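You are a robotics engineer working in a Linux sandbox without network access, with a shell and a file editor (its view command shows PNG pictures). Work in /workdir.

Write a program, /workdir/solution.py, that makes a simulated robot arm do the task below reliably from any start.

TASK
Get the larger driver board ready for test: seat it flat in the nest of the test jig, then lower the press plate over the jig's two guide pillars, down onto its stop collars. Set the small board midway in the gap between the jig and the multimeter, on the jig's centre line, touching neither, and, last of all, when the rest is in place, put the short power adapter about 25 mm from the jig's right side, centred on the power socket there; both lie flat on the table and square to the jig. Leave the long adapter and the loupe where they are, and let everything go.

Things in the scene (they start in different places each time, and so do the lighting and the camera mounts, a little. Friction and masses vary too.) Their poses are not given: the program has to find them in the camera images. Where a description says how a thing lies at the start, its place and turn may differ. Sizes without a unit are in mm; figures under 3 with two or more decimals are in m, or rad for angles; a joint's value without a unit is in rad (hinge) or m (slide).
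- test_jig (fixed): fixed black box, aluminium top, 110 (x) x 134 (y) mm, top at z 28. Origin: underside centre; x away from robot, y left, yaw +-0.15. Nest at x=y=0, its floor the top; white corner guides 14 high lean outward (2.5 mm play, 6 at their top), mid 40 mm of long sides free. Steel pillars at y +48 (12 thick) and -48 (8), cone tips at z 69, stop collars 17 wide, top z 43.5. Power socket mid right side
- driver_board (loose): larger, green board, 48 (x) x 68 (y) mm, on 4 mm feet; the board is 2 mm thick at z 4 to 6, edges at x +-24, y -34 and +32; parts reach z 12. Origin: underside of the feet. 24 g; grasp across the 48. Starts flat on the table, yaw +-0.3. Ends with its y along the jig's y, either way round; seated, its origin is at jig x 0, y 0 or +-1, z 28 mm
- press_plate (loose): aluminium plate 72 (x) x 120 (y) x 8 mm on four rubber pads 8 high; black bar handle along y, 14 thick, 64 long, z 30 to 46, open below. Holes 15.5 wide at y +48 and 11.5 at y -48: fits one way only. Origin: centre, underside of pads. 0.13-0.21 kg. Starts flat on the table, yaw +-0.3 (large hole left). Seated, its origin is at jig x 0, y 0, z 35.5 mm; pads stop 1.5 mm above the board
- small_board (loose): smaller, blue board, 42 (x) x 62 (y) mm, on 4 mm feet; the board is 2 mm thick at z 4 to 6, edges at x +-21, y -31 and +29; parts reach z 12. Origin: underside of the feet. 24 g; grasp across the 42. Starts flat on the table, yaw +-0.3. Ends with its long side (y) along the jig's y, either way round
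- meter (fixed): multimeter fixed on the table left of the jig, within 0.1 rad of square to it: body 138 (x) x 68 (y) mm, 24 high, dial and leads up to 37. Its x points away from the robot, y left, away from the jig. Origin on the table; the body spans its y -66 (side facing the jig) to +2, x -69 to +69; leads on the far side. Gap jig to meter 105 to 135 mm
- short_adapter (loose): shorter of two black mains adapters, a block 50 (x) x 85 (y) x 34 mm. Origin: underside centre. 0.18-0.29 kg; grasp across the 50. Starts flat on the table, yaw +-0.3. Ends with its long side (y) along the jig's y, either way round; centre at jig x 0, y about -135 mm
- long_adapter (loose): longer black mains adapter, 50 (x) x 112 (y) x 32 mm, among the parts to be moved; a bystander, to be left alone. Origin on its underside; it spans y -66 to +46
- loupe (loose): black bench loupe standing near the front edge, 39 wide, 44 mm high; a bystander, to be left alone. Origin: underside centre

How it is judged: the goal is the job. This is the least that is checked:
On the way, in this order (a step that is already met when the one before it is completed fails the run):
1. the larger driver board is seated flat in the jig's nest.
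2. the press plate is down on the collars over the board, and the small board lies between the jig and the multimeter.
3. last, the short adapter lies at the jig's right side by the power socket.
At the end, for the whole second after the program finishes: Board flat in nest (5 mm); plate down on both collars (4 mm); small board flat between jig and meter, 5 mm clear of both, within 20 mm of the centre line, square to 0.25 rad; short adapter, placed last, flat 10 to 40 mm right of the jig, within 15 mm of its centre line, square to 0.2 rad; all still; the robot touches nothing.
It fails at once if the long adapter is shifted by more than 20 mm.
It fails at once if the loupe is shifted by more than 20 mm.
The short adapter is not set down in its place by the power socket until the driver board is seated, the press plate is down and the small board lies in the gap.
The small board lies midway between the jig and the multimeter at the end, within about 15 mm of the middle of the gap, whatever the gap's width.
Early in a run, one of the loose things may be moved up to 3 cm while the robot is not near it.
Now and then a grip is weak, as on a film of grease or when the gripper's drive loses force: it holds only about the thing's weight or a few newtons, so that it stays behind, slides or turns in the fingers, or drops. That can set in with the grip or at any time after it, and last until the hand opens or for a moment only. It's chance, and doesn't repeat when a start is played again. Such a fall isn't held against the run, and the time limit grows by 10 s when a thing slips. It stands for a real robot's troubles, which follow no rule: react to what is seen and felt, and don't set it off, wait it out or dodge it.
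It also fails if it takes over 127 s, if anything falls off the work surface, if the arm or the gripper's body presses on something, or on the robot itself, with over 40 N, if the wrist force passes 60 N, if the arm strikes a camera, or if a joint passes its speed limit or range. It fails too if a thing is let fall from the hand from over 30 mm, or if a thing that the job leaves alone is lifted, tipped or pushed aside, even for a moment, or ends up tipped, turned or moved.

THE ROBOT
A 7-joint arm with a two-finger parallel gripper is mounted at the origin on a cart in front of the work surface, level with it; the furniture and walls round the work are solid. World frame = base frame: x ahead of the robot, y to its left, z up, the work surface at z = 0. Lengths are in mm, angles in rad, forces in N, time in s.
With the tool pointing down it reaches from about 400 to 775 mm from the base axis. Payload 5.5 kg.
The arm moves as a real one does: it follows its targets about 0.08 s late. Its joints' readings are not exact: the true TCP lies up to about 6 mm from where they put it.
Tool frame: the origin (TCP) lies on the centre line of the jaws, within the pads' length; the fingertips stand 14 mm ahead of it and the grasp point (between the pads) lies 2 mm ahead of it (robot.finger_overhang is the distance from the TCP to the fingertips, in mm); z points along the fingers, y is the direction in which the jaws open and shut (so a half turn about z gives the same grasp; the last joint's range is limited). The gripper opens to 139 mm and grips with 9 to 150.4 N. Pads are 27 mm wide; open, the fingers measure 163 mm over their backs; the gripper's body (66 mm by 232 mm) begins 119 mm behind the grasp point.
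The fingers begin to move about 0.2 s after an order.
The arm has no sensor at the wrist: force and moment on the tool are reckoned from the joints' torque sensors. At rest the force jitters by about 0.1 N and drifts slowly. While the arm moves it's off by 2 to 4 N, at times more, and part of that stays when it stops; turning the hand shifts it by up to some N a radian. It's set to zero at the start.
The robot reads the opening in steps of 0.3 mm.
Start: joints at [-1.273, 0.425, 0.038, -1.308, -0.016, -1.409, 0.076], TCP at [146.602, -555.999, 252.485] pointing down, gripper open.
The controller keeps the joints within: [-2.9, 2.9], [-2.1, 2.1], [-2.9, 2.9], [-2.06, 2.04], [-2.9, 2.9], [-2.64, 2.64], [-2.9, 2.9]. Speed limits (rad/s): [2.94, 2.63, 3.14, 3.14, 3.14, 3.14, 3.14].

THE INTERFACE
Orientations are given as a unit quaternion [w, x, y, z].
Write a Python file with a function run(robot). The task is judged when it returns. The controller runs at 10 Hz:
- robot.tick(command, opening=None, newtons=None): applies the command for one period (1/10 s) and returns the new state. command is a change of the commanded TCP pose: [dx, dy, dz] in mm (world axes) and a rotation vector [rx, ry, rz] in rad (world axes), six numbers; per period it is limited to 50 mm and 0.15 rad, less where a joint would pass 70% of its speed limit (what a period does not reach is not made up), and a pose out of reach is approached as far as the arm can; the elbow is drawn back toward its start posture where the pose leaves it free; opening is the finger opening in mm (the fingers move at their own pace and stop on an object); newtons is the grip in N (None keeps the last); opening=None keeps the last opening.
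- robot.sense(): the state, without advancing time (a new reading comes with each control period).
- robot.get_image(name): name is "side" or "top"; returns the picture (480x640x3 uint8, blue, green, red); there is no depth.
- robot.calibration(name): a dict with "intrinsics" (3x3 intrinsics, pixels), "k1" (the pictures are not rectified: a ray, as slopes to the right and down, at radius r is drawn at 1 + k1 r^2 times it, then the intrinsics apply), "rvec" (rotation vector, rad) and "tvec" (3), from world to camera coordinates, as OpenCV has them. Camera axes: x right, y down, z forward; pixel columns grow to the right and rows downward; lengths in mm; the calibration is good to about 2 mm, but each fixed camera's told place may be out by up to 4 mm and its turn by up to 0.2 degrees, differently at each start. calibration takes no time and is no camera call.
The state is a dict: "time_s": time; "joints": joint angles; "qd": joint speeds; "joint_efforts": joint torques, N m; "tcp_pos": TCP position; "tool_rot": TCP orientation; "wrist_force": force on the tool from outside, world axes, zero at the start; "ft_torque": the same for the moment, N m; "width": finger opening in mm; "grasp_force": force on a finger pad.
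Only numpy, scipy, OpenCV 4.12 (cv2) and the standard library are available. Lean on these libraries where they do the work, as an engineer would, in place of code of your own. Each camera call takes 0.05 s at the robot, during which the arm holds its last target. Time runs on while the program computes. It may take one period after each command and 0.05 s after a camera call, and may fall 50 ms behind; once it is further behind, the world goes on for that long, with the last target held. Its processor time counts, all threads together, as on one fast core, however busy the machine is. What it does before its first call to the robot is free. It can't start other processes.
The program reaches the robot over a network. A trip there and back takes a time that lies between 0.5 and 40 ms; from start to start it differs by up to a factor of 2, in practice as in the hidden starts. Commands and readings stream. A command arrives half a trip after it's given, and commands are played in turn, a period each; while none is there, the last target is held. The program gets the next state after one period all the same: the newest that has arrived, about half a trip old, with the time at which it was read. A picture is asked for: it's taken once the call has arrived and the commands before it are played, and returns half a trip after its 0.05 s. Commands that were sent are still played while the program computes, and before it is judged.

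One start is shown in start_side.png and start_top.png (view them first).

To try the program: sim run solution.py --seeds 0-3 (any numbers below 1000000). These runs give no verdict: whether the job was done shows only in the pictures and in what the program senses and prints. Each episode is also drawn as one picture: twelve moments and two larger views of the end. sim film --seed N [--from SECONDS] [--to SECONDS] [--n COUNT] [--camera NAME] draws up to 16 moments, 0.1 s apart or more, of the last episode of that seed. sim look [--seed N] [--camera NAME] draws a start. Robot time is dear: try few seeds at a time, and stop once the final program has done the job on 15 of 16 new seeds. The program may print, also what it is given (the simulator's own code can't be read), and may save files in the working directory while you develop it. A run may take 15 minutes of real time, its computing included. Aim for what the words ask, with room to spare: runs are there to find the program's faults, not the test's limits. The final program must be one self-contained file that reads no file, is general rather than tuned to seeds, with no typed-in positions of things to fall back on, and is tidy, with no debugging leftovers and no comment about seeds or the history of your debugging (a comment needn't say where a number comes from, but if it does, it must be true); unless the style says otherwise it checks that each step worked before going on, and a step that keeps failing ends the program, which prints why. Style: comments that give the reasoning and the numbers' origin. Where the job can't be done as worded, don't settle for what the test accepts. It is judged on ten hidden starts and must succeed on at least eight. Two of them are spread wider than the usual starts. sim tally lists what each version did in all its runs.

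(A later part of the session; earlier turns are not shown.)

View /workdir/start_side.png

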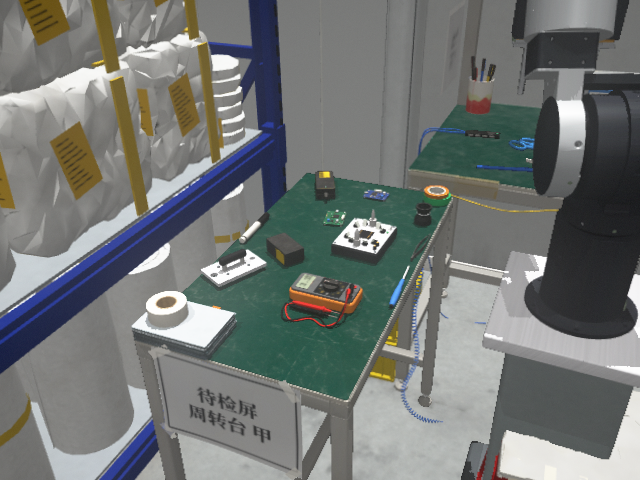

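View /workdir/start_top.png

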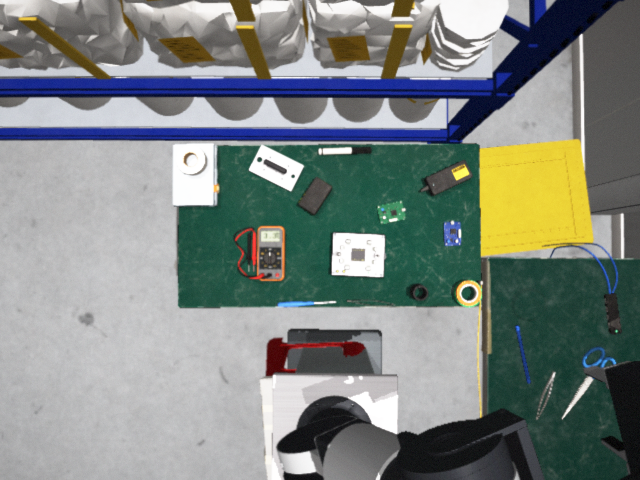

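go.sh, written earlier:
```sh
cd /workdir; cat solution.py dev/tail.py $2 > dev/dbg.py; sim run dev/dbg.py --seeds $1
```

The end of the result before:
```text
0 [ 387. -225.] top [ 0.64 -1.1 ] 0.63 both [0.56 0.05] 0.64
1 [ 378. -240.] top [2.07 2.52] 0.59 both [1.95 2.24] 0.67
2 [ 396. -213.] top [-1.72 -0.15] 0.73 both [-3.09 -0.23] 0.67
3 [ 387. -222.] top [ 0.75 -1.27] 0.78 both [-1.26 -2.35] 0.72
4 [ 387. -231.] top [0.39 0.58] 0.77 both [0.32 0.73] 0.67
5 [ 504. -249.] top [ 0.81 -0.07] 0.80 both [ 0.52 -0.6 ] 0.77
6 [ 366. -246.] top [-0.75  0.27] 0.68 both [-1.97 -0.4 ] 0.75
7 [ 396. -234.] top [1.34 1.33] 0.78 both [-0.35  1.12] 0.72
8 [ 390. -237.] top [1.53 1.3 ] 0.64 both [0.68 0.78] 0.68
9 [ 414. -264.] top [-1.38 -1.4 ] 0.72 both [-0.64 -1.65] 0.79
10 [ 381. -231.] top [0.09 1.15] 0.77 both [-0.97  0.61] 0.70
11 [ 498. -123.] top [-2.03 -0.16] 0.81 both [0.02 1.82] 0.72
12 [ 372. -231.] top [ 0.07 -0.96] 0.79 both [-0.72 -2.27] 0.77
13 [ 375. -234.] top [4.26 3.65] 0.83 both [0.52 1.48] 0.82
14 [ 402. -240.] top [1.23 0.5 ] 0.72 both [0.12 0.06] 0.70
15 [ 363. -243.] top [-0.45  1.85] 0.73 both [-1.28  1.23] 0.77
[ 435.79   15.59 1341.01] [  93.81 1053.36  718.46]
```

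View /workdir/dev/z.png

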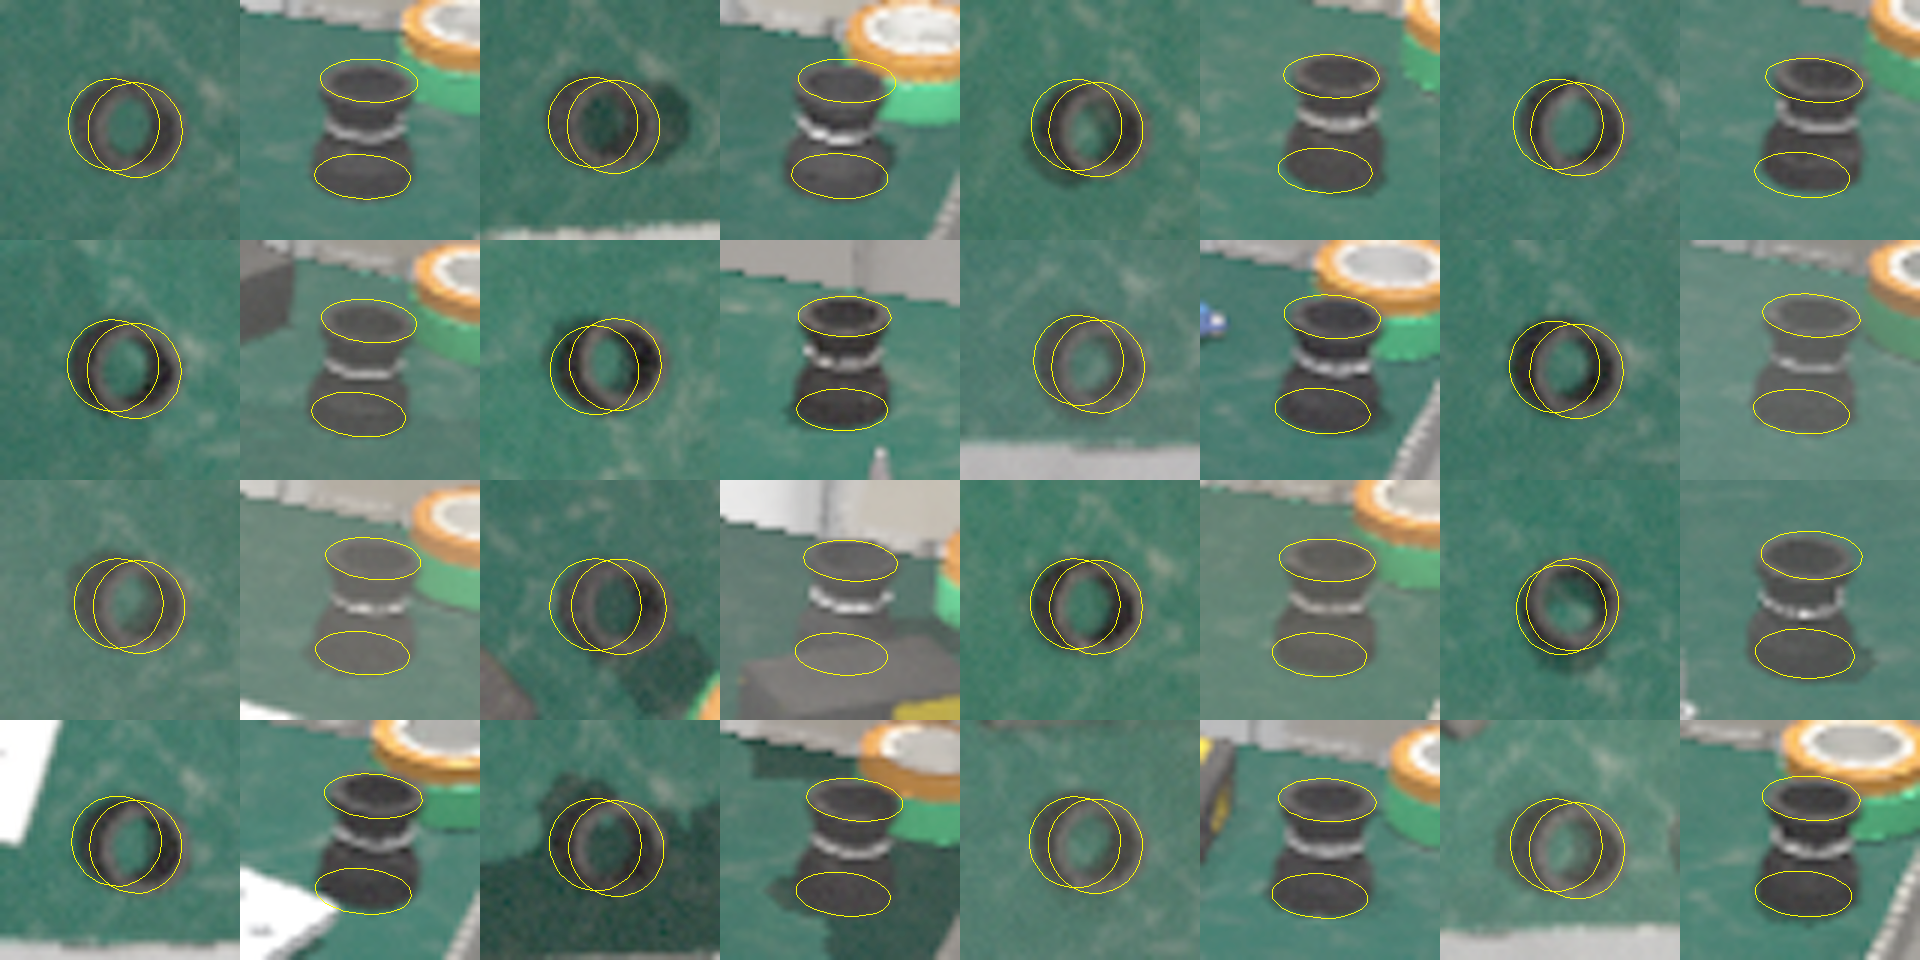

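```bash
cd /workdir && cat > dev/l2.py <<'E'
exec(open('dev/t2.py').read().split("tiles=[]")[0])
A=pickle.load(open('data/audit.pkl','rb'))
up=lambda f:cv2.resize(f,(640,480),interpolation=cv2.INTER_CUBIC)
def dist(outline,p): return -cv2.pointPolygonTest(outline.astype(np.float32),tuple(map(float,p[:2])),True)
r=Fake(D[3]['cal'],up(A[2011]['top'][0]),up(A[2011]['side'][0]))
j=Job.__new__(Job);j.goals={};sc=j.scene=Scene(r,T);P=sc.poses
print('loupe in jig',relative(P[LOUPE],P[JIG]),'goal',relative(j.goal(SHORT),P[JIG]),'axis to adapter',dist(footprint(SHORT,j.goal(SHORT)),P[LOUPE]),j.plan_grasp(SHORT,0))
g=j.goal(SHORT)
sc.top.picture=up(A[2011]['top'][1]).astype('f4');sc.find_loupe();L=sc.poses[LOUPE]
o={k:v for k,v in P.items() if k in(JIG,LOUPE)}
print('flat fit',fit([sc.top],SHORT,g,o))
for tilt in(-.3,-.5):
    m,p=fit([sc.top],SHORT,g+[0,0,-42*np.sin(tilt),0,tilt,0],o,(0,1,3));print(tilt,m,relative(p,P[JIG]),'axis to underside',dist(cv2.convexHull(place(CORNERS[SHORT][4:],p)[:,:2].astype('f4'))[:,0],L))
S={}
for s,r in cases():
    j=Job.__new__(Job);j.goals={};sc=j.scene=Scene(r,T);P=sc.poses;S[s]=(dict(P),sc.clutter)
    x,y,z=place(SEATS[SHORT],P[JIG]);d=dist(footprint(SHORT,flat(x,y,P[JIG][3])),P[LOUPE])
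    f=[]
    for n in GRASPS:
        gr=j.plan_grasp(n,0);w=gr.opening/2+12
        f.append(dist(place([[gr.across+a*w,gr.along+b*13.5,0] for a,b in((-1,-1),(1,-1),(1,1),(-1,1))],P[n])[:,:2],P[LOUPE]))
    if d<34 or min(f)<31: print(s,'goal %.1f'%d,relative(P[LOUPE],P[JIG])[:2],'fingers',np.array(f))
pickle.dump(S,open('data/scenes.pkl','wb'))
E
python3 dev/l2.py
```

```text
Traceback (most recent call last):
  File "/workdir/dev/l2.py", line 7, in <module>
    print('loupe in jig',relative(P[LOUPE],P[JIG]),'goal',relative(j.goal(SHORT),P[JIG]),'axis to adapter',dist(footprint(SHORT,j.goal(SHORT)),P[LOUPE]),j.plan_grasp(SHORT,0))
                                                                   ~~~~~~^^^^^^^
  File "/workdir/solution.py", line 842, in goal
    self.goals[name] = self.choose_goal(name)
                       ~~~~~~~~~~~~~~~~^^^^^^
  File "/workdir/solution.py", line 856, in choose_goal
    return self.clear_of_bystanders(name, goal) if z == 0 else goal
           ~~~~~~~~~~~~~~~~~~~~~~~~^^^^^^^^^^^^
  File "/workdir/solution.py", line 870, in clear_of_bystanders
    raise Failure(f'the {blocking[0]}, which is to be left alone, stands where the '
solution.Failure: the loupe, which is to be left alone, stands where the short adapter has to go
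```

```bash
cd /workdir && python3 - <<'E'
s=open('dev/l2.py').read()
a=s.index("print('loupe in jig'");b=s.index("sc.top.picture=up")
s=s[:a]+"x,y,z=place(SEATS[SHORT],P[JIG]);g=flat(x,y,P[JIG][3]);print('loupe in jig',relative(P[LOUPE],P[JIG]),P[LOUPE],'axis to adapter',dist(footprint(SHORT,g),P[LOUPE]),j.plan_grasp(SHORT,0));g[0]+=6;g[1]+=6\n"+s[b:]
s=s.replace("L=sc.poses[LOUPE]","L=sc.poses[LOUPE];print('loupe after',relative(L,P[JIG]))")
open('dev/l2.py','w').write(s)
E
python3 dev/l2.py
```

```text
loupe in jig [ -15.13 -176.64    0.  ] [ 402. -204.    0.    0.    0.    0.] axis to adapter -0.36409386688277756 Grasp(room=np.float64(10.0), turn=0, along=np.float64(0.0), across=np.float64(0.0), width=50, opening=np.float64(70.0))
loupe after [  19.44 -146.6     0.  ]
flat fit (np.float32(0.43567047), array([ 442.16, -144.36,    0.  ,   -0.08,    0.  ,    0.  ]))
-0.3 0.3323921 [  16.06 -122.67   12.41] axis to underside -16.48042729641608
-0.5 0.3342938 [  16.43 -127.89   20.14] axis to underside -18.41854931460079
7 goal 26.3 [ -37.72 -200.03] fingers [207.09 132.51 175.96 450.73]
8 goal 1.1 [ -21.94 -178.12] fingers [122.71 412.46 249.58 174.98]
11 goal -0.4 [ -13.91 -176.65] fingers [364.12 275.27  78.46 106.43]
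103 goal -9.5 [  15.53 -159.38] fingers [ 48.16 154.08 251.68  43.01]
120 goal 12.3 [ -37.3  -136.27] fingers [358.08  83.75 236.12 203.08]
```

```bash
cd /workdir && cat > dev/l3.py <<'E'
exec(open('dev/l2.py').read().split("r=Fake(D[3]")[0])
out=[]
for k in(0,1):
    r=Fake(D[3]['cal'],up(A[2011]['top'][k]),up(A[2011]['side'][k]))
    if k==0: sc=Scene(r,T)
    else:
        sc.robot=r;sc.take_pictures();sc.poses[SHORT]=flat(442,-144,-.08);sc.find_loupe()
    P=sc.poses;print(P[JIG],P[LOUPE],relative(P[LOUPE],P[JIG]))
    x0,y0=320,220
    c=cv2.resize(r.i['top'][y0:y0+90,x0:x0+150],None,fx=6,fy=6,interpolation=cv2.INTER_CUBIC);c=(255*(c/255.)**.6).astype('uint8')
    x,y,z=place(SEATS[SHORT],P[JIG]);Q=dict(P);Q[SHORT]=flat(x,y,P[JIG][3])
    for n in(JIG,LOUPE,SHORT):
        v=MODELS[n][0][0];q=sc.top.project(place(v,Q[n]))
        for h in(q[:len(q)//2],q[len(q)//2:]): cv2.polylines(c,[((h-[x0,y0]+.5)*6).astype(np.int32)],True,(0,255,255),1)
    out.append(c)
cv2.imwrite('dev/z.png',np.hstack(out))
E
python3 dev/l3.py
```

View /workdir/dev/z.png

```text
[445.7  -32.19   0.    -0.16   0.     0.  ] [ 402. -204.    0.    0.    0.    0.] [ -15.13 -176.64    0.  ]
[445.7  -32.19   0.    -0.16   0.     0.  ] [711. -36.   0.   0.   0.   0.] [262.37  39.46   0.  ]
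```

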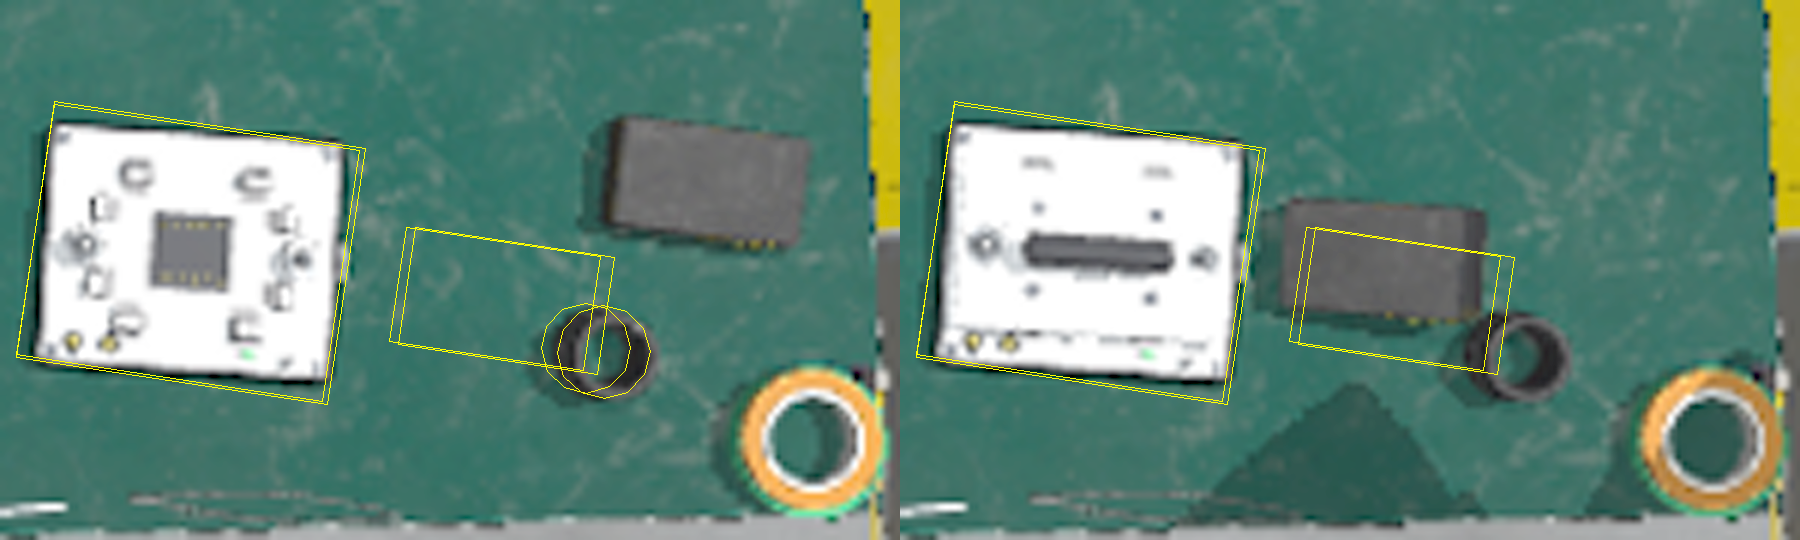

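```bash
cd /workdir && o=$(sim look --seed 2011 --camera top); echo $o; cp ${o##* } data/l2011.png; cat > dev/l3.py <<'E'
exec(open('dev/l2.py').read().split("r=Fake(D[3]")[0])
im=cv2.imread('data/l2011.png');print(im.shape)
for c in (3,0,5,9):
    r=Fake(D[c]['cal'],im,D[c]['side'][0]);j=Job.__new__(Job);j.goals={};sc=j.scene=Scene(r,T);P=sc.poses
    x,y,z=place(SEATS[SHORT],P[JIG]);g0=flat(x,y,P[JIG][3])
    try:g=j.goal(SHORT)
    except Failure:g=g0
    print(P[JIG][:4],'loupe',relative(P[LOUPE],P[JIG]),'goal',relative(g,P[JIG]),dist(footprint(SHORT,g0),P[LOUPE]),dist(footprint(SHORT,g),P[LOUPE]))
x0,y0=(sc.top.project(P[JIG][:3])-(35,45)).astype(int)
c=cv2.resize(im[y0:y0+90,x0:x0+150],None,fx=10,fy=10,interpolation=cv2.INTER_CUBIC);c=(255*(c/255.)**.6).astype('uint8')
for n,p in((JIG,P[JIG]),(LOUPE,P[LOUPE]),(SHORT,g),(SHORT,P[SHORT])):
    q=sc.top.project(place(MODELS[n][0][0],p))
    for h in(q[:len(q)//2],q[len(q)//2:]): cv2.polylines(c,[((h-[x0,y0]+.5)*10).astype(np.int32)],True,(0,255,255),1)
cv2.imwrite('dev/z.png',c)
E
python3 dev/l3.py
```

View /workdir/dev/z.png

```text
picture: /workdir/pics/look_126.png
(480, 640, 3)
the short adapter goes 11 mm off its place, to keep clear of a bystander
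[456.85 -55.29   0.    -0.08] loupe [ -34.73 -184.93    0.  ] goal [   8.  -126.5    0. ] 12.549984745536955 23.832803735546076
the short adapter goes 13 mm off its place, to keep clear of a bystander
[478.26 -43.64   0.    -0.06] loupe [ -35.01 -183.86    0.  ] goal [   8.  -124.5    0. ] 12.138414849579627 24.673428618196894
the short adapter goes 9 mm off its place, to keep clear of a bystander
[465.07 -59.01   0.    -0.08] loupe [ -35.56 -187.61    0.  ] goal [   4.  -126.5    0. ] 14.970558395140282 23.629762735826148
the short adapter goes 14 mm off its place, to keep clear of a bystander
[482.96 -54.39   0.    -0.06] loupe [ -34.36 -181.93    0.  ] goal [  10.  -124.5    0. ] 10.584516625309293 24.45366133054201
```

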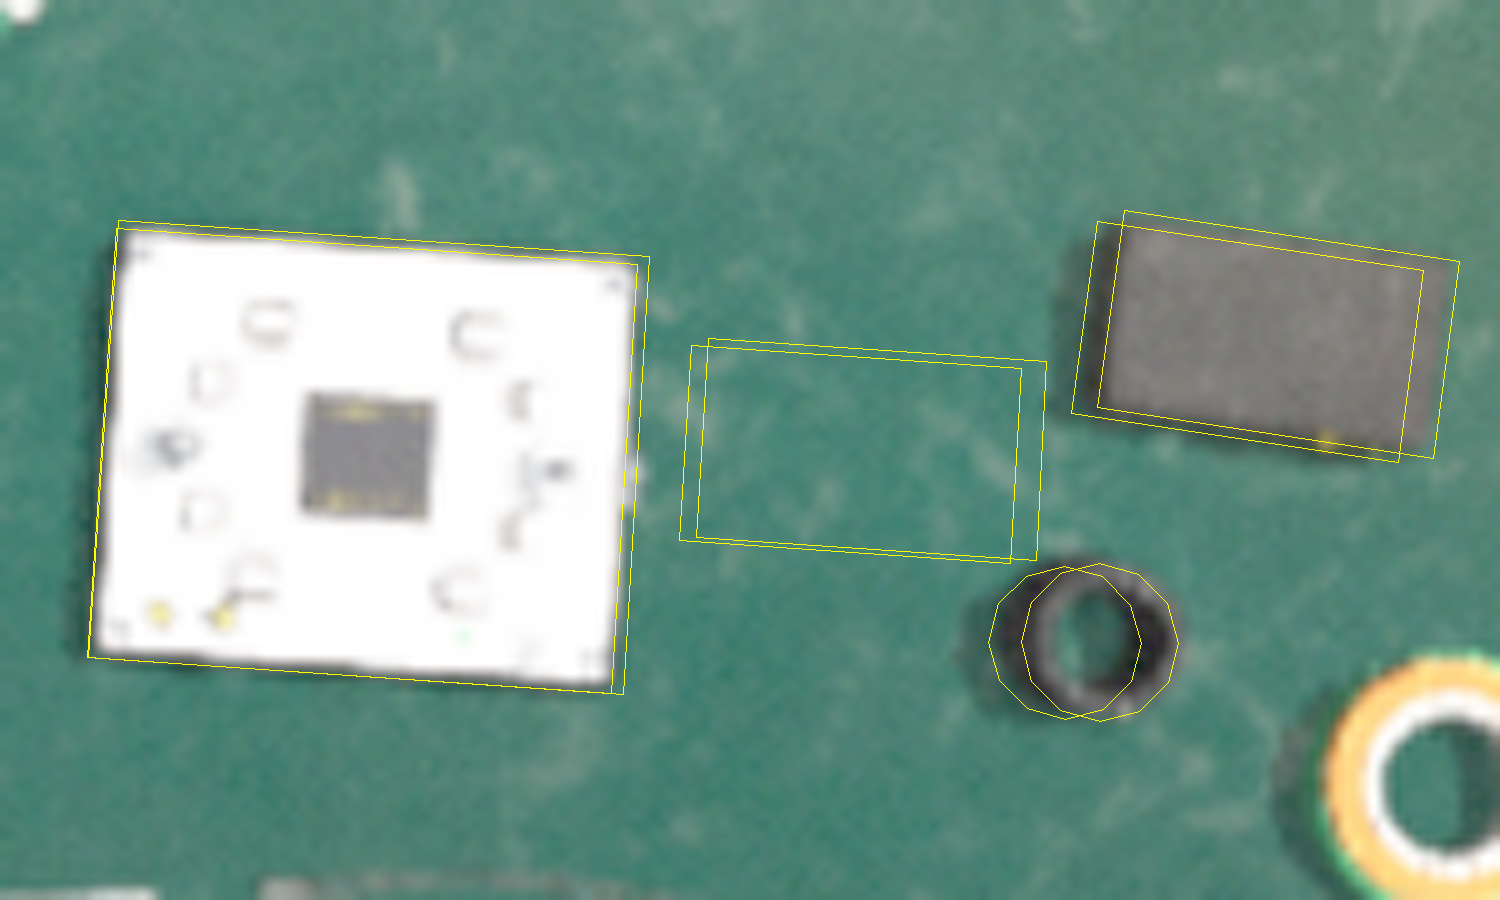

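```bash
cd /workdir && python3 - <<'E'
import glob,numpy as np,os
for f in sorted(glob.glob('data/log_*.bin'),key=os.path.getmtime):
    L=np.fromfile(f).reshape(-1,25);z=L[:,9];w=L[:,16];g=L[:,17];o=[]
    for i in np.where((g[:-1]>4)&(g[1:]<=4))[0]:
        zz=z[max(i-8,0):i+1].min()
        if zz<26 and abs(w[i-3]-50)<1.2: o.append('short %.1f'%(zz-9))
        if zz<26 and abs(w[i-3]-42)<1.2: o.append('small %.1f'%(zz-1.2))
    print(f,o)
E
python3 - <<'E'
p='/workdir/solution.py';s=open(p).read()
def rep(a,b):
    global s
    assert s.count(a)==1,a
    s=s.replace(a,b)
rep("""    LOUPE: [disc(0, 0, 19.5, 0, 44, BLACK, BLACK)],
""","""    # Only kept clear of, never matched: the circle round a 39 mm square at any yaw.
    LOUPE: [disc(0, 0, 28, 0, 44, BLACK, BLACK)],
""")
rep("""        self.obstructed = set() ""","""        self.landed_high = set()    # those that stopped short of the table when set down
        self.obstructed = set() """)
rep("return name not in self.scene.unseen and errors.max() < limit","return name not in self.scene.unseen | self.landed_high and errors.max() < limit")
rep("""        self.pick(name, grasp, yaw)
""","""        self.pick(name, grasp, yaw)
        self.landed_high.discard(name)
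""")
rep("""            arm.lower(hand[2] - 5, hand[2] + 1)
""","""            z = arm.lower(hand[2] - 5, hand[2] + 1)
            # Either it hung low in the fingers or it leans on something. From above the two
            # look alike, so it doesn't count as placed until it is felt to reach the table.
            if z is not None and z > hand[2] + 5:
                print(f'the {name} stopped {z - hand[2]:.0f} mm high; it will be grasped anew')
                self.landed_high.add(name)
""")
open(p,'w').write(s)
E
diff dev/final2.py solution.py
cat > dev/l4.py <<'E'
exec(open('dev/t2.py').read().split("tiles=[]")[0])
import importlib.util as u
sp=u.spec_from_file_location('old','dev/final2.py');old=u.module_from_spec(sp);sp.loader.exec_module(old)
import solution as new,io,contextlib
C=list(cases())+[(2011,Fake(D[3]['cal'],cv2.imread('data/l2011.png'),D[3]['side'][0]))]
for s,r in C:
    R=[]
    for m in(old,new):
        j=m.Job.__new__(m.Job);j.goals={};sc=j.scene=m.Scene(r,T);sc.look({})
        o=[tuple(np.round(j.plan_grasp(n,0),1)) for n in GRASPS]+[tuple(np.round(sc.poses[n][:2])) for n in MODELS]
        with contextlib.redirect_stdout(io.StringIO()):
            for n in(SMALL,SHORT):
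                try:o.append(tuple(np.round(relative(j.goal(n),sc.poses[JIG]),1)))
                except m.Failure:o.append('blocked')
        R.append(o)
    d=[(str(np.array(a)),str(np.array(b))) for a,b in zip(*R) if a!=b]
    if d or 'blocked' in R[1]:print(s,d,'blocked' in R[1])
E
python3 dev/l4.py
```

```text
data/log_9494.bin ['small -0.6', 'short -0.1']
data/log_120363.bin ['small -1.3', 'short -0.5']
data/log_198281.bin ['small -0.7', 'short -0.5']
data/log_246102.bin ['small -2.0', 'short -1.1']
data/log_173.bin ['small -1.7', 'short -0.6']
data/log_128617.bin ['small 0.2', 'short -0.1']
data/log_759003.bin ['small -1.4', 'short -0.6']
data/log_205388.bin ['small -0.9', 'short -0.5']
data/log_640108.bin ['small -0.3', 'short -0.4']
data/log_249795.bin ['small -0.5', 'short 17.0']
89c89,90
<     LOUPE: [disc(0, 0, 19.5, 0, 44, BLACK, BLACK)],
---
>     # Only kept clear of, never matched: the circle round a 39 mm square at any yaw.
>     LOUPE: [disc(0, 0, 28, 0, 44, BLACK, BLACK)],
741a743
>         self.landed_high = set()    # those that stopped short of the table when set down
890c892
<         return name not in self.scene.unseen and errors.max() < limit
---
>         return name not in self.scene.unseen | self.landed_high and errors.max() < limit
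984a987
>         self.landed_high.discard(name)
1055c1058,1063
<             arm.lower(hand[2] - 5, hand[2] + 1)
---
>             z = arm.lower(hand[2] - 5, hand[2] + 1)
>             # Either it hung low in the fingers or it leans on something. From above the two
>             # look alike, so it doesn't count as placed until it is felt to reach the table.
>             if z is not None and z > hand[2] + 5:
>                 print(f'the {name} stopped {z - hand[2]:.0f} mm high; it will be grasped anew')
>                 self.landed_high.add(name)
7 [('[  -0.  -134.5    0. ]', '[   2.  -128.5    0. ]')] False
8 [] True
9 [('[10.  0.  0.  0. 50. 70.]', '[ 8.5  0.   0.   0.8 50.  68.5]')] False
11 [] True
103 [] True
120 [] True
154 [('[10.  0.  0.  0. 50. 70.]', '[ 8.5  0.   0.   0.8 50.  68.5]')] False
155 [] True
195 [('[  -0.  -134.5    0. ]', '[   4.  -132.5    0. ]')] False
2011 [('[   8.  -126.5    0. ]', 'blocked')] True
```

```bash
cd /workdir && sed -i 's/name in (SHORT,PLATE) and/name in (SHORT,) and/' dev/inj4.py && sim run solution.py --seeds 2011; bash dev/go.sh 195 dev/inj4.py; sim tally | tail -3
```

```text
seed 2011: ran (68.88 s, 1.75 s of it while the program computed)
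  peaks (forces smoothed over 0.04 s; joint_speed as a share of its limit): {'wrist_N': 16.01, 'joint_speed': 0.56}
  printed:
    stopped: the loupe, which is to be left alone, stands where the short adapter has to go
seed 2011 drawn, picture: /workdir/pics/film_64_2011.png
1 run
seed 195: ran (92.17 s, 2.28 s of it while the program computed)
  peaks (forces smoothed over 0.04 s; joint_speed as a share of its limit): {'wrist_N': 24.47, 'joint_speed': 0.4}
  printed:
    log 767562
       0.7 look 
      14.5 offset [2.33 0.27 0.  ] jig [455.47 -56.04] dyaw 0.001
      17.2 look 
      22.9 pick driver board [611.12  25.59   0.     2.89] room 10.0 turn 0.0 along 0.0 w 47.7 dz 3.7
      30.2 insert True [-0.31 -0.11 -0.38]
      33.4 look  driver board err [ 1.8  -0.21 -0.54] yaw -0.015 tilt [-0.01  0.06] mis 0.28
      37.2 pick press plate [658.76 122.35   0.     5.54] room 10.0 turn 0.0 along 0.0 w 13.8 dz 3.7
      49.2 insert True [-0.72 -0.87 -0.49]
      52.2 look  press plate err [ 0.01 -1.28 -1.15] yaw -0.000 tilt [-0. -0.] mis 0.18
      57.9 pick small board [587.47 -88.49   0.     2.17] room 10.0 turn 0.0 along 0.0 w 41.7 dz 3.5
      66.6 look  small board err [-0.08 -0.53  0.  ] yaw 0.002 tilt [0. 0.] mis 0.11
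    the short adapter goes 7 mm off its place, to keep clear of a bystander
    inject
      69.9 pick short adapter [ 620.15 -191.02    0.      0.16] room 10.0 turn 0.0 along 0.0 w 49.8 dz 3.5
    the short adapter stopped 17 mm high; it will be grasped anew
      77.8 look  short adapter err [-1.42  0.18  0.  ] yaw 0.006 tilt [0. 0.] mis 0.17
      80.9 pick short adapter [ 452.28 -186.4     0.     -0.05] room 4.0 turn 0.0 along 2.0 w 50.1 dz 3.5
      90.9 look 
    done: everything is seen in its place
seed 195 drawn, picture: /workdir/pics/film_65_195.png
1 run
version 15, solution.py: 16 runs, on seeds 2000-2015; peak wrist force 29 N, highest fall 44 mm, largest shift of a thing to be left alone 6 mm
version 16, solution.py as it stands: 1 runs, on seeds 2011; peak wrist force 16 N, highest fall 0 mm, largest shift of a thing to be left alone 0 mm
version 17, dev/dbg.py: 1 runs, on seeds 195; peak wrist force 24 N, highest fall 0 mm, largest shift of a thing to be left alone 0 mm
```

```bash
cd /workdir && md5sum solution.py; for r in 3000-3003 3004-3007; do sim run solution.py --seeds $r | grep -v drawn; sim tally | grep "as it stands"; done
```

```text
68350fba55beaa02a0c298773267654a  solution.py
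seed 3000: ran (86.31 s, 2.67 s of it while the program computed)
  peaks (forces smoothed over 0.04 s; joint_speed as a share of its limit): {'wrist_N': 25.17, 'joint_speed': 0.53}
  printed:
    done: everything is seen in its place
seed 3001: ran (85.98 s, 2.14 s of it while the program computed)
  peaks (forces smoothed over 0.04 s; joint_speed as a share of its limit): {'wrist_N': 23.6, 'joint_speed': 0.44}
  printed:
    done: everything is seen in its place
seed 3002: ran (95.27 s, 2.33 s of it while the program computed)
  peaks (forces smoothed over 0.04 s; joint_speed as a share of its limit): {'wrist_N': 23.43, 'joint_speed': 0.59}
  printed:
    short adapter: it slipped out of the fingers; looking again
    done: everything is seen in its place
seed 3003: ran (88.18 s, 2.0 s of it while the program computed)
  peaks (forces smoothed over 0.04 s; joint_speed as a share of its limit): {'wrist_N': 24.79, 'joint_speed': 0.54}
  printed:
    done: everything is seen in its place
4 run
version 16, solution.py as it stands: 5 runs, on seeds 2011,3000-3003; peak wrist force 25 N, highest fall 26 mm, largest shift of a thing to be left alone 0 mm
seed 3004: ran (86.13 s, 4.75 s of it while the program computed)
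  peaks (forces smoothed over 0.04 s; joint_speed as a share of its limit): {'wrist_N': 24.56, 'joint_speed': 0.51}
  printed:
    done: everything is seen in its place
seed 3005: ran (97.6 s, 1.86 s of it while the program computed)
  peaks (forces smoothed over 0.04 s; joint_speed as a share of its limit): {'wrist_N': 17.85, 'joint_speed': 0.53}
  printed:
    moving the short adapter to a free place first
    done: everything is seen in its place
seed 3006: ran (86.36 s, 1.88 s of it while the program computed)
  peaks (forces smoothed over 0.04 s; joint_speed as a share of its limit): {'wrist_N': 17.46, 'joint_speed': 0.53}
  printed:
    done: everything is seen in its place
seed 3007: ran (86.93 s, 2.1 s of it while the program computed)
  peaks (forces smoothed over 0.04 s; joint_speed as a share of its limit): {'wrist_N': 22.57, 'joint_speed': 0.54}
  printed:
    done: everything is seen in its place
4 run
version 16, solution.py as it stands: 9 runs, on seeds 2011,3000-3007; peak wrist force 25 N, highest fall 26 mm, largest shift of a thing to be left alone 0 mm
```

```bash
cd /workdir && for r in 3008-3011 3012-3015; do sim run solution.py --seeds $r | grep -v drawn; sim tally | grep "as it stands"; done; sed -i 's/range(2000,2016)/range(3000,3016)/; s/range(2000+8\*k,2008+8\*k)/range(3000+8*k,3008+8*k)/; s#data/audit.pkl#data/audit3.pkl#' dev/audit.py; python3 - <<'E'
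s=open('/workdir/dev/audit.py').read()
s=s.replace("m=np.dstack([cv2.cvtColor(x,cv2.COLOR_BGR2GRAY) for x in(a,a,b)])","m=b").replace("[160:280,300:420]","[160:304,265:409],None,fx=2.5,fy=2.5,interpolation=cv2.INTER_CUBIC))])#")
open('/workdir/dev/audit.py','w').write(s)
E
python3 dev/audit.py
```

View /workdir/dev/audit0.png

View /workdir/dev/audit1.png

```text
seed 3008: ran (85.3 s, 1.95 s of it while the program computed)
  peaks (forces smoothed over 0.04 s; joint_speed as a share of its limit): {'wrist_N': 19.42, 'joint_speed': 0.55}
  printed:
    done: everything is seen in its place
seed 3009: ran (82.91 s, 1.97 s of it while the program computed)
  peaks (forces smoothed over 0.04 s; joint_speed as a share of its limit): {'wrist_N': 21.52, 'joint_speed': 0.5}
  printed:
    done: everything is seen in its place
seed 3010: ran (102.17 s, 2.67 s of it while the program computed)
  peaks (forces smoothed over 0.04 s; joint_speed as a share of its limit): {'wrist_N': 18.75, 'joint_speed': 0.55}
  printed:
    the short adapter stopped 5 mm high; it will be grasped anew
    done: everything is seen in its place
seed 3011: ran (85.41 s, 1.82 s of it while the program computed)
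  peaks (forces smoothed over 0.04 s; joint_speed as a share of its limit): {'wrist_N': 25.67, 'joint_speed': 0.53}
  printed:
    done: everything is seen in its place
4 run
version 16, solution.py as it stands: 13 runs, on seeds 2011,3000-3011; peak wrist force 26 N, highest fall 26 mm, largest shift of a thing to be left alone 0 mm
seed 3012: ran (86.07 s, 2.02 s of it while the program computed)
  peaks (forces smoothed over 0.04 s; joint_speed as a share of its limit): {'wrist_N': 15.26, 'joint_speed': 0.41}
  printed:
    done: everything is seen in its place
seed 3013: ran (87.83 s, 2.59 s of it while the program computed)
  peaks (forces smoothed over 0.04 s; joint_speed as a share of its limit): {'wrist_N': 19.02, 'joint_speed': 0.4}
  printed:
    done: everything is seen in its place
seed 3014: ran (84.03 s, 1.99 s of it while the program computed)
  peaks (forces smoothed over 0.04 s; joint_speed as a share of its limit): {'wrist_N': 22.3, 'joint_speed': 0.52}
  printed:
    done: everything is seen in its place
seed 3015: ran (68.45 s, 1.72 s of it while the program computed)
  peaks (forces smoothed over 0.04 s; joint_speed as a share of its limit): {'wrist_N': 24.4, 'joint_speed': 0.53}
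  printed:
    stopped: the loupe, which is to be left alone, stands where the short adapter has to go
4 run
version 16, solution.py as it stands: 17 runs, on seeds 2011,3000-3015; peak wrist force 26 N, highest fall 26 mm, largest shift of a thing to be left alone 0 mm
```

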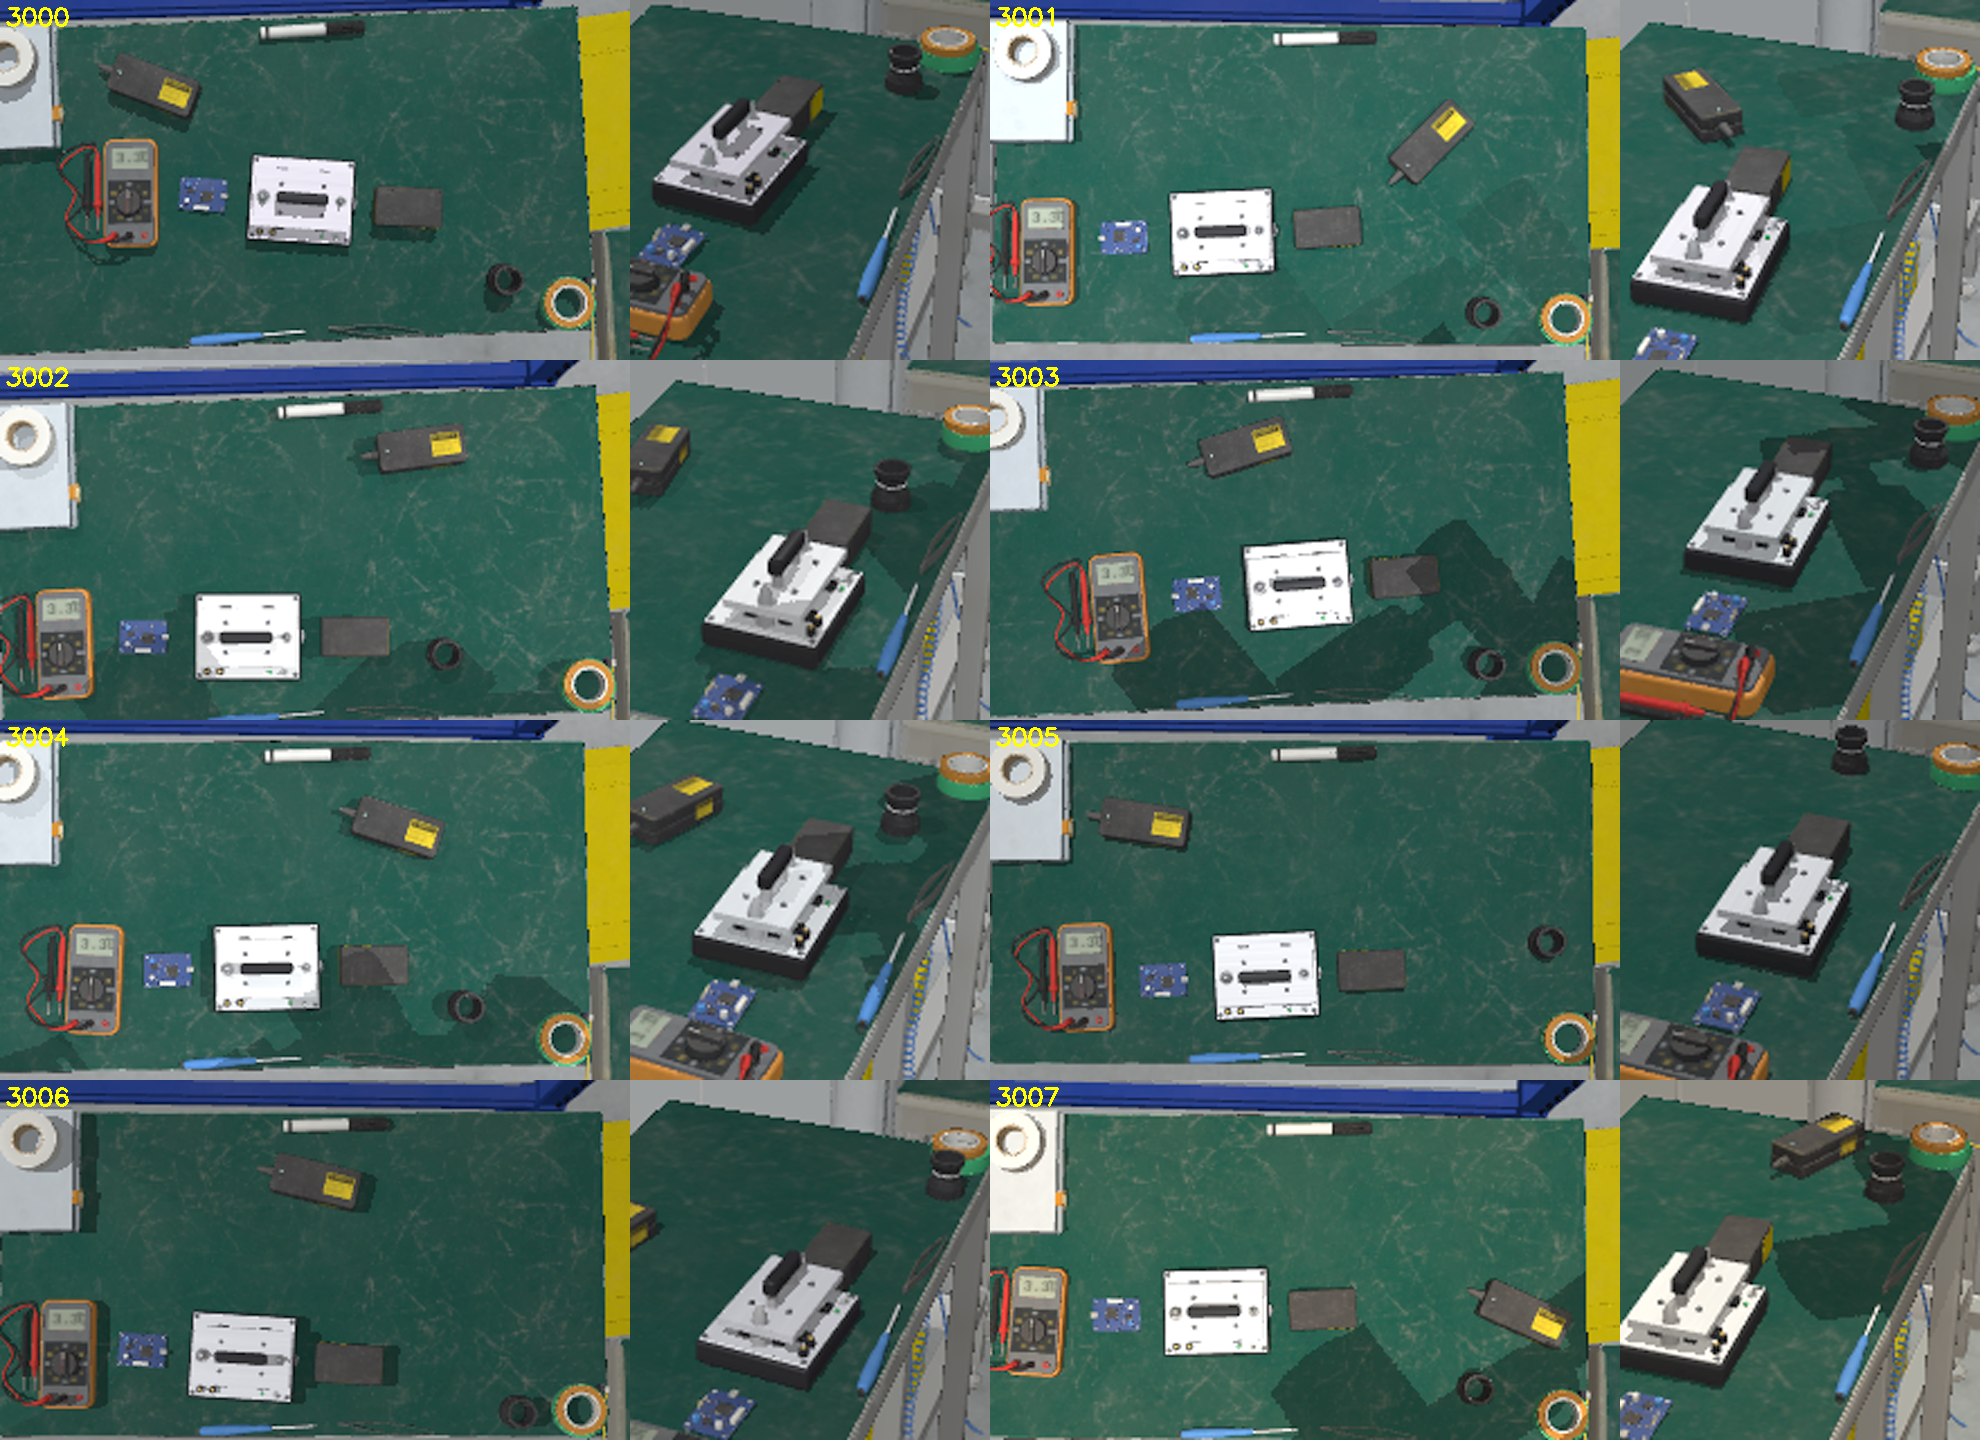

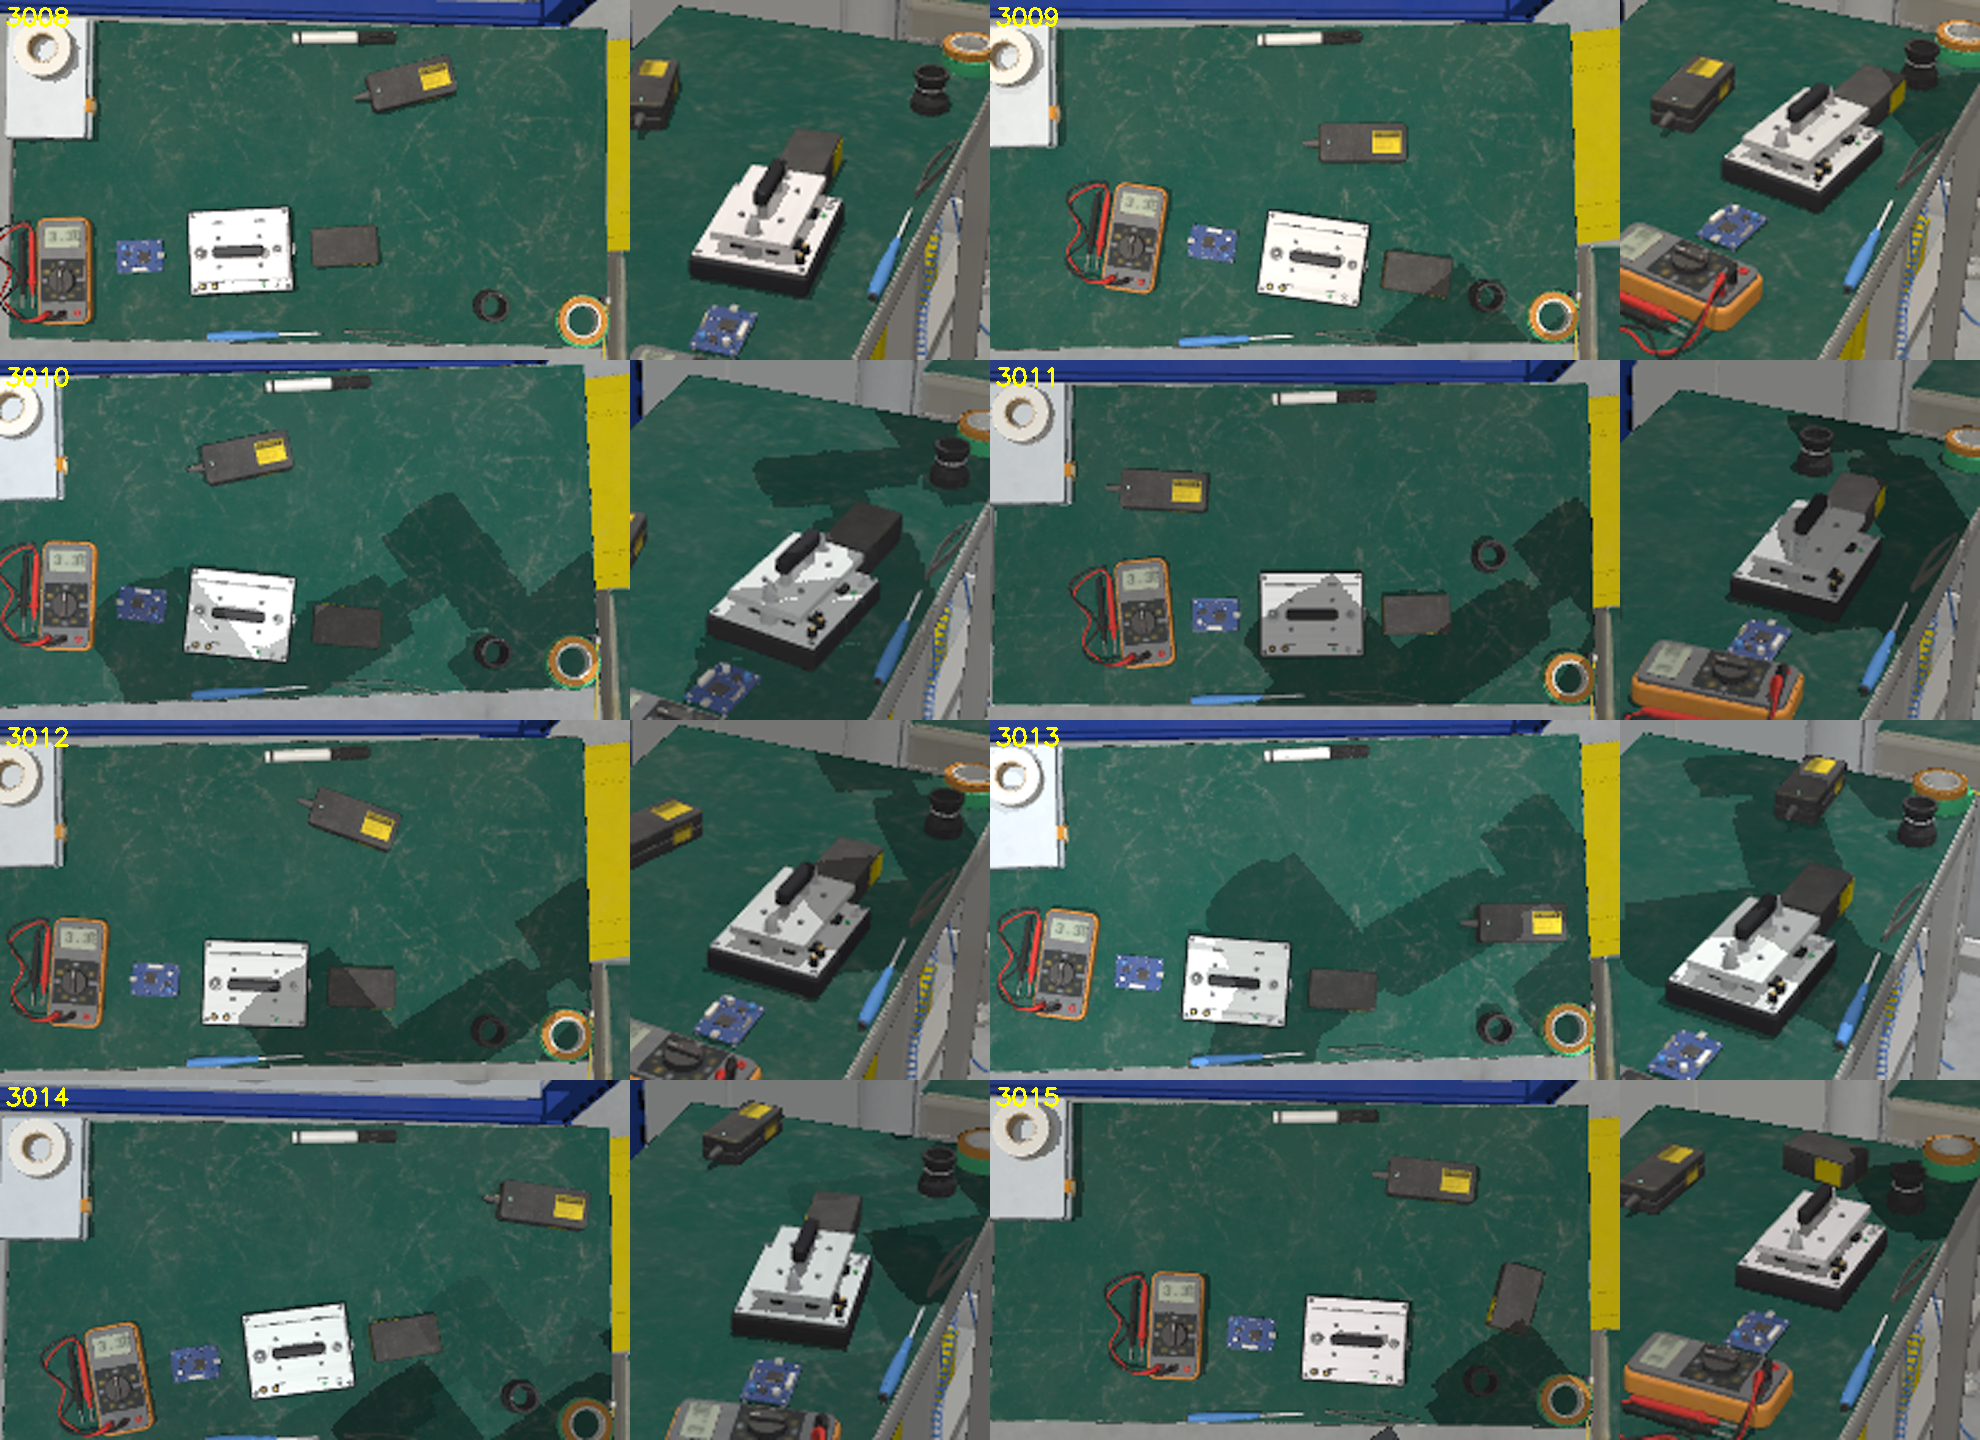

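```bash
cd /workdir && for s in 3015 3005 1003 1009; do o=$(sim look --seed $s --camera top); cp ${o##* } data/l$s.png; done; cat > dev/l5.py <<'E'
exec(open('dev/l2.py').read().split("r=Fake(D[3]")[0])
for s in(3015,3005,1003,1009):
  for c in (3,0,5):
    r=Fake(D[c]['cal'],cv2.imread(f'data/l{s}.png'),D[c]['side'][0]);j=Job.__new__(Job);j.goals={};sc=j.scene=Scene(r,T);P=sc.poses
    x,y,z=place(SEATS[SHORT],P[JIG]);g0=flat(x,y,P[JIG][3])
    print(s,'loupe',relative(P[LOUPE],P[JIG])[:2],'rim to place %.1f'%(dist(footprint(SHORT,g0),P[LOUPE])-19.5),'early',j.adapter_is_early(),relative(P[SHORT],P[JIG])[:2],'room %.1f'%j.plan_grasp(SHORT,0).room)
E
python3 dev/l5.py; md5sum solution.py
```

```text
3015 loupe [ -39.25 -164.19] rim to place -5.3 early False [  67.12 -199.45] room 10.0
3015 loupe [ -39.59 -159.9 ] rim to place -4.9 early False [  67.34 -196.75] room 10.0
3015 loupe [ -40.18 -164.14] rim to place -4.3 early False [  67.79 -200.82] room 10.0
3005 loupe [  24.36 -358.84] rim to place 162.3 early False [   6.21 -283.37] room 6.5
3005 loupe [  21.41 -354.55] rim to place 158.1 early False [   5.24 -279.89] room 6.0
3005 loupe [  23.83 -358.39] rim to place 161.9 early False [   6.38 -284.83] room 5.5
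1003 loupe [   6.19 -174.25] rim to place -22.3 early False [ 100.44 -337.66] room 10.0
1003 loupe [   4.82 -172.73] rim to place -23.8 early False [  99.95 -333.69] room 10.0
1003 loupe [   4.54 -176.84] rim to place -19.7 early False [ 101.94 -340.07] room 10.0
1009 loupe [  -3.09 -133.07] rim to place -41.4 early False [ -19.73 -225.01] room 10.0
1009 loupe [  -5.31 -131.92] rim to place -39.2 early False [ -20.92 -221.95] room 10.0
1009 loupe [  -4.92 -132.91] rim to place -39.6 early False [ -19.23 -226.06] room 10.0
68350fba55beaa02a0c298773267654a  solution.py
```

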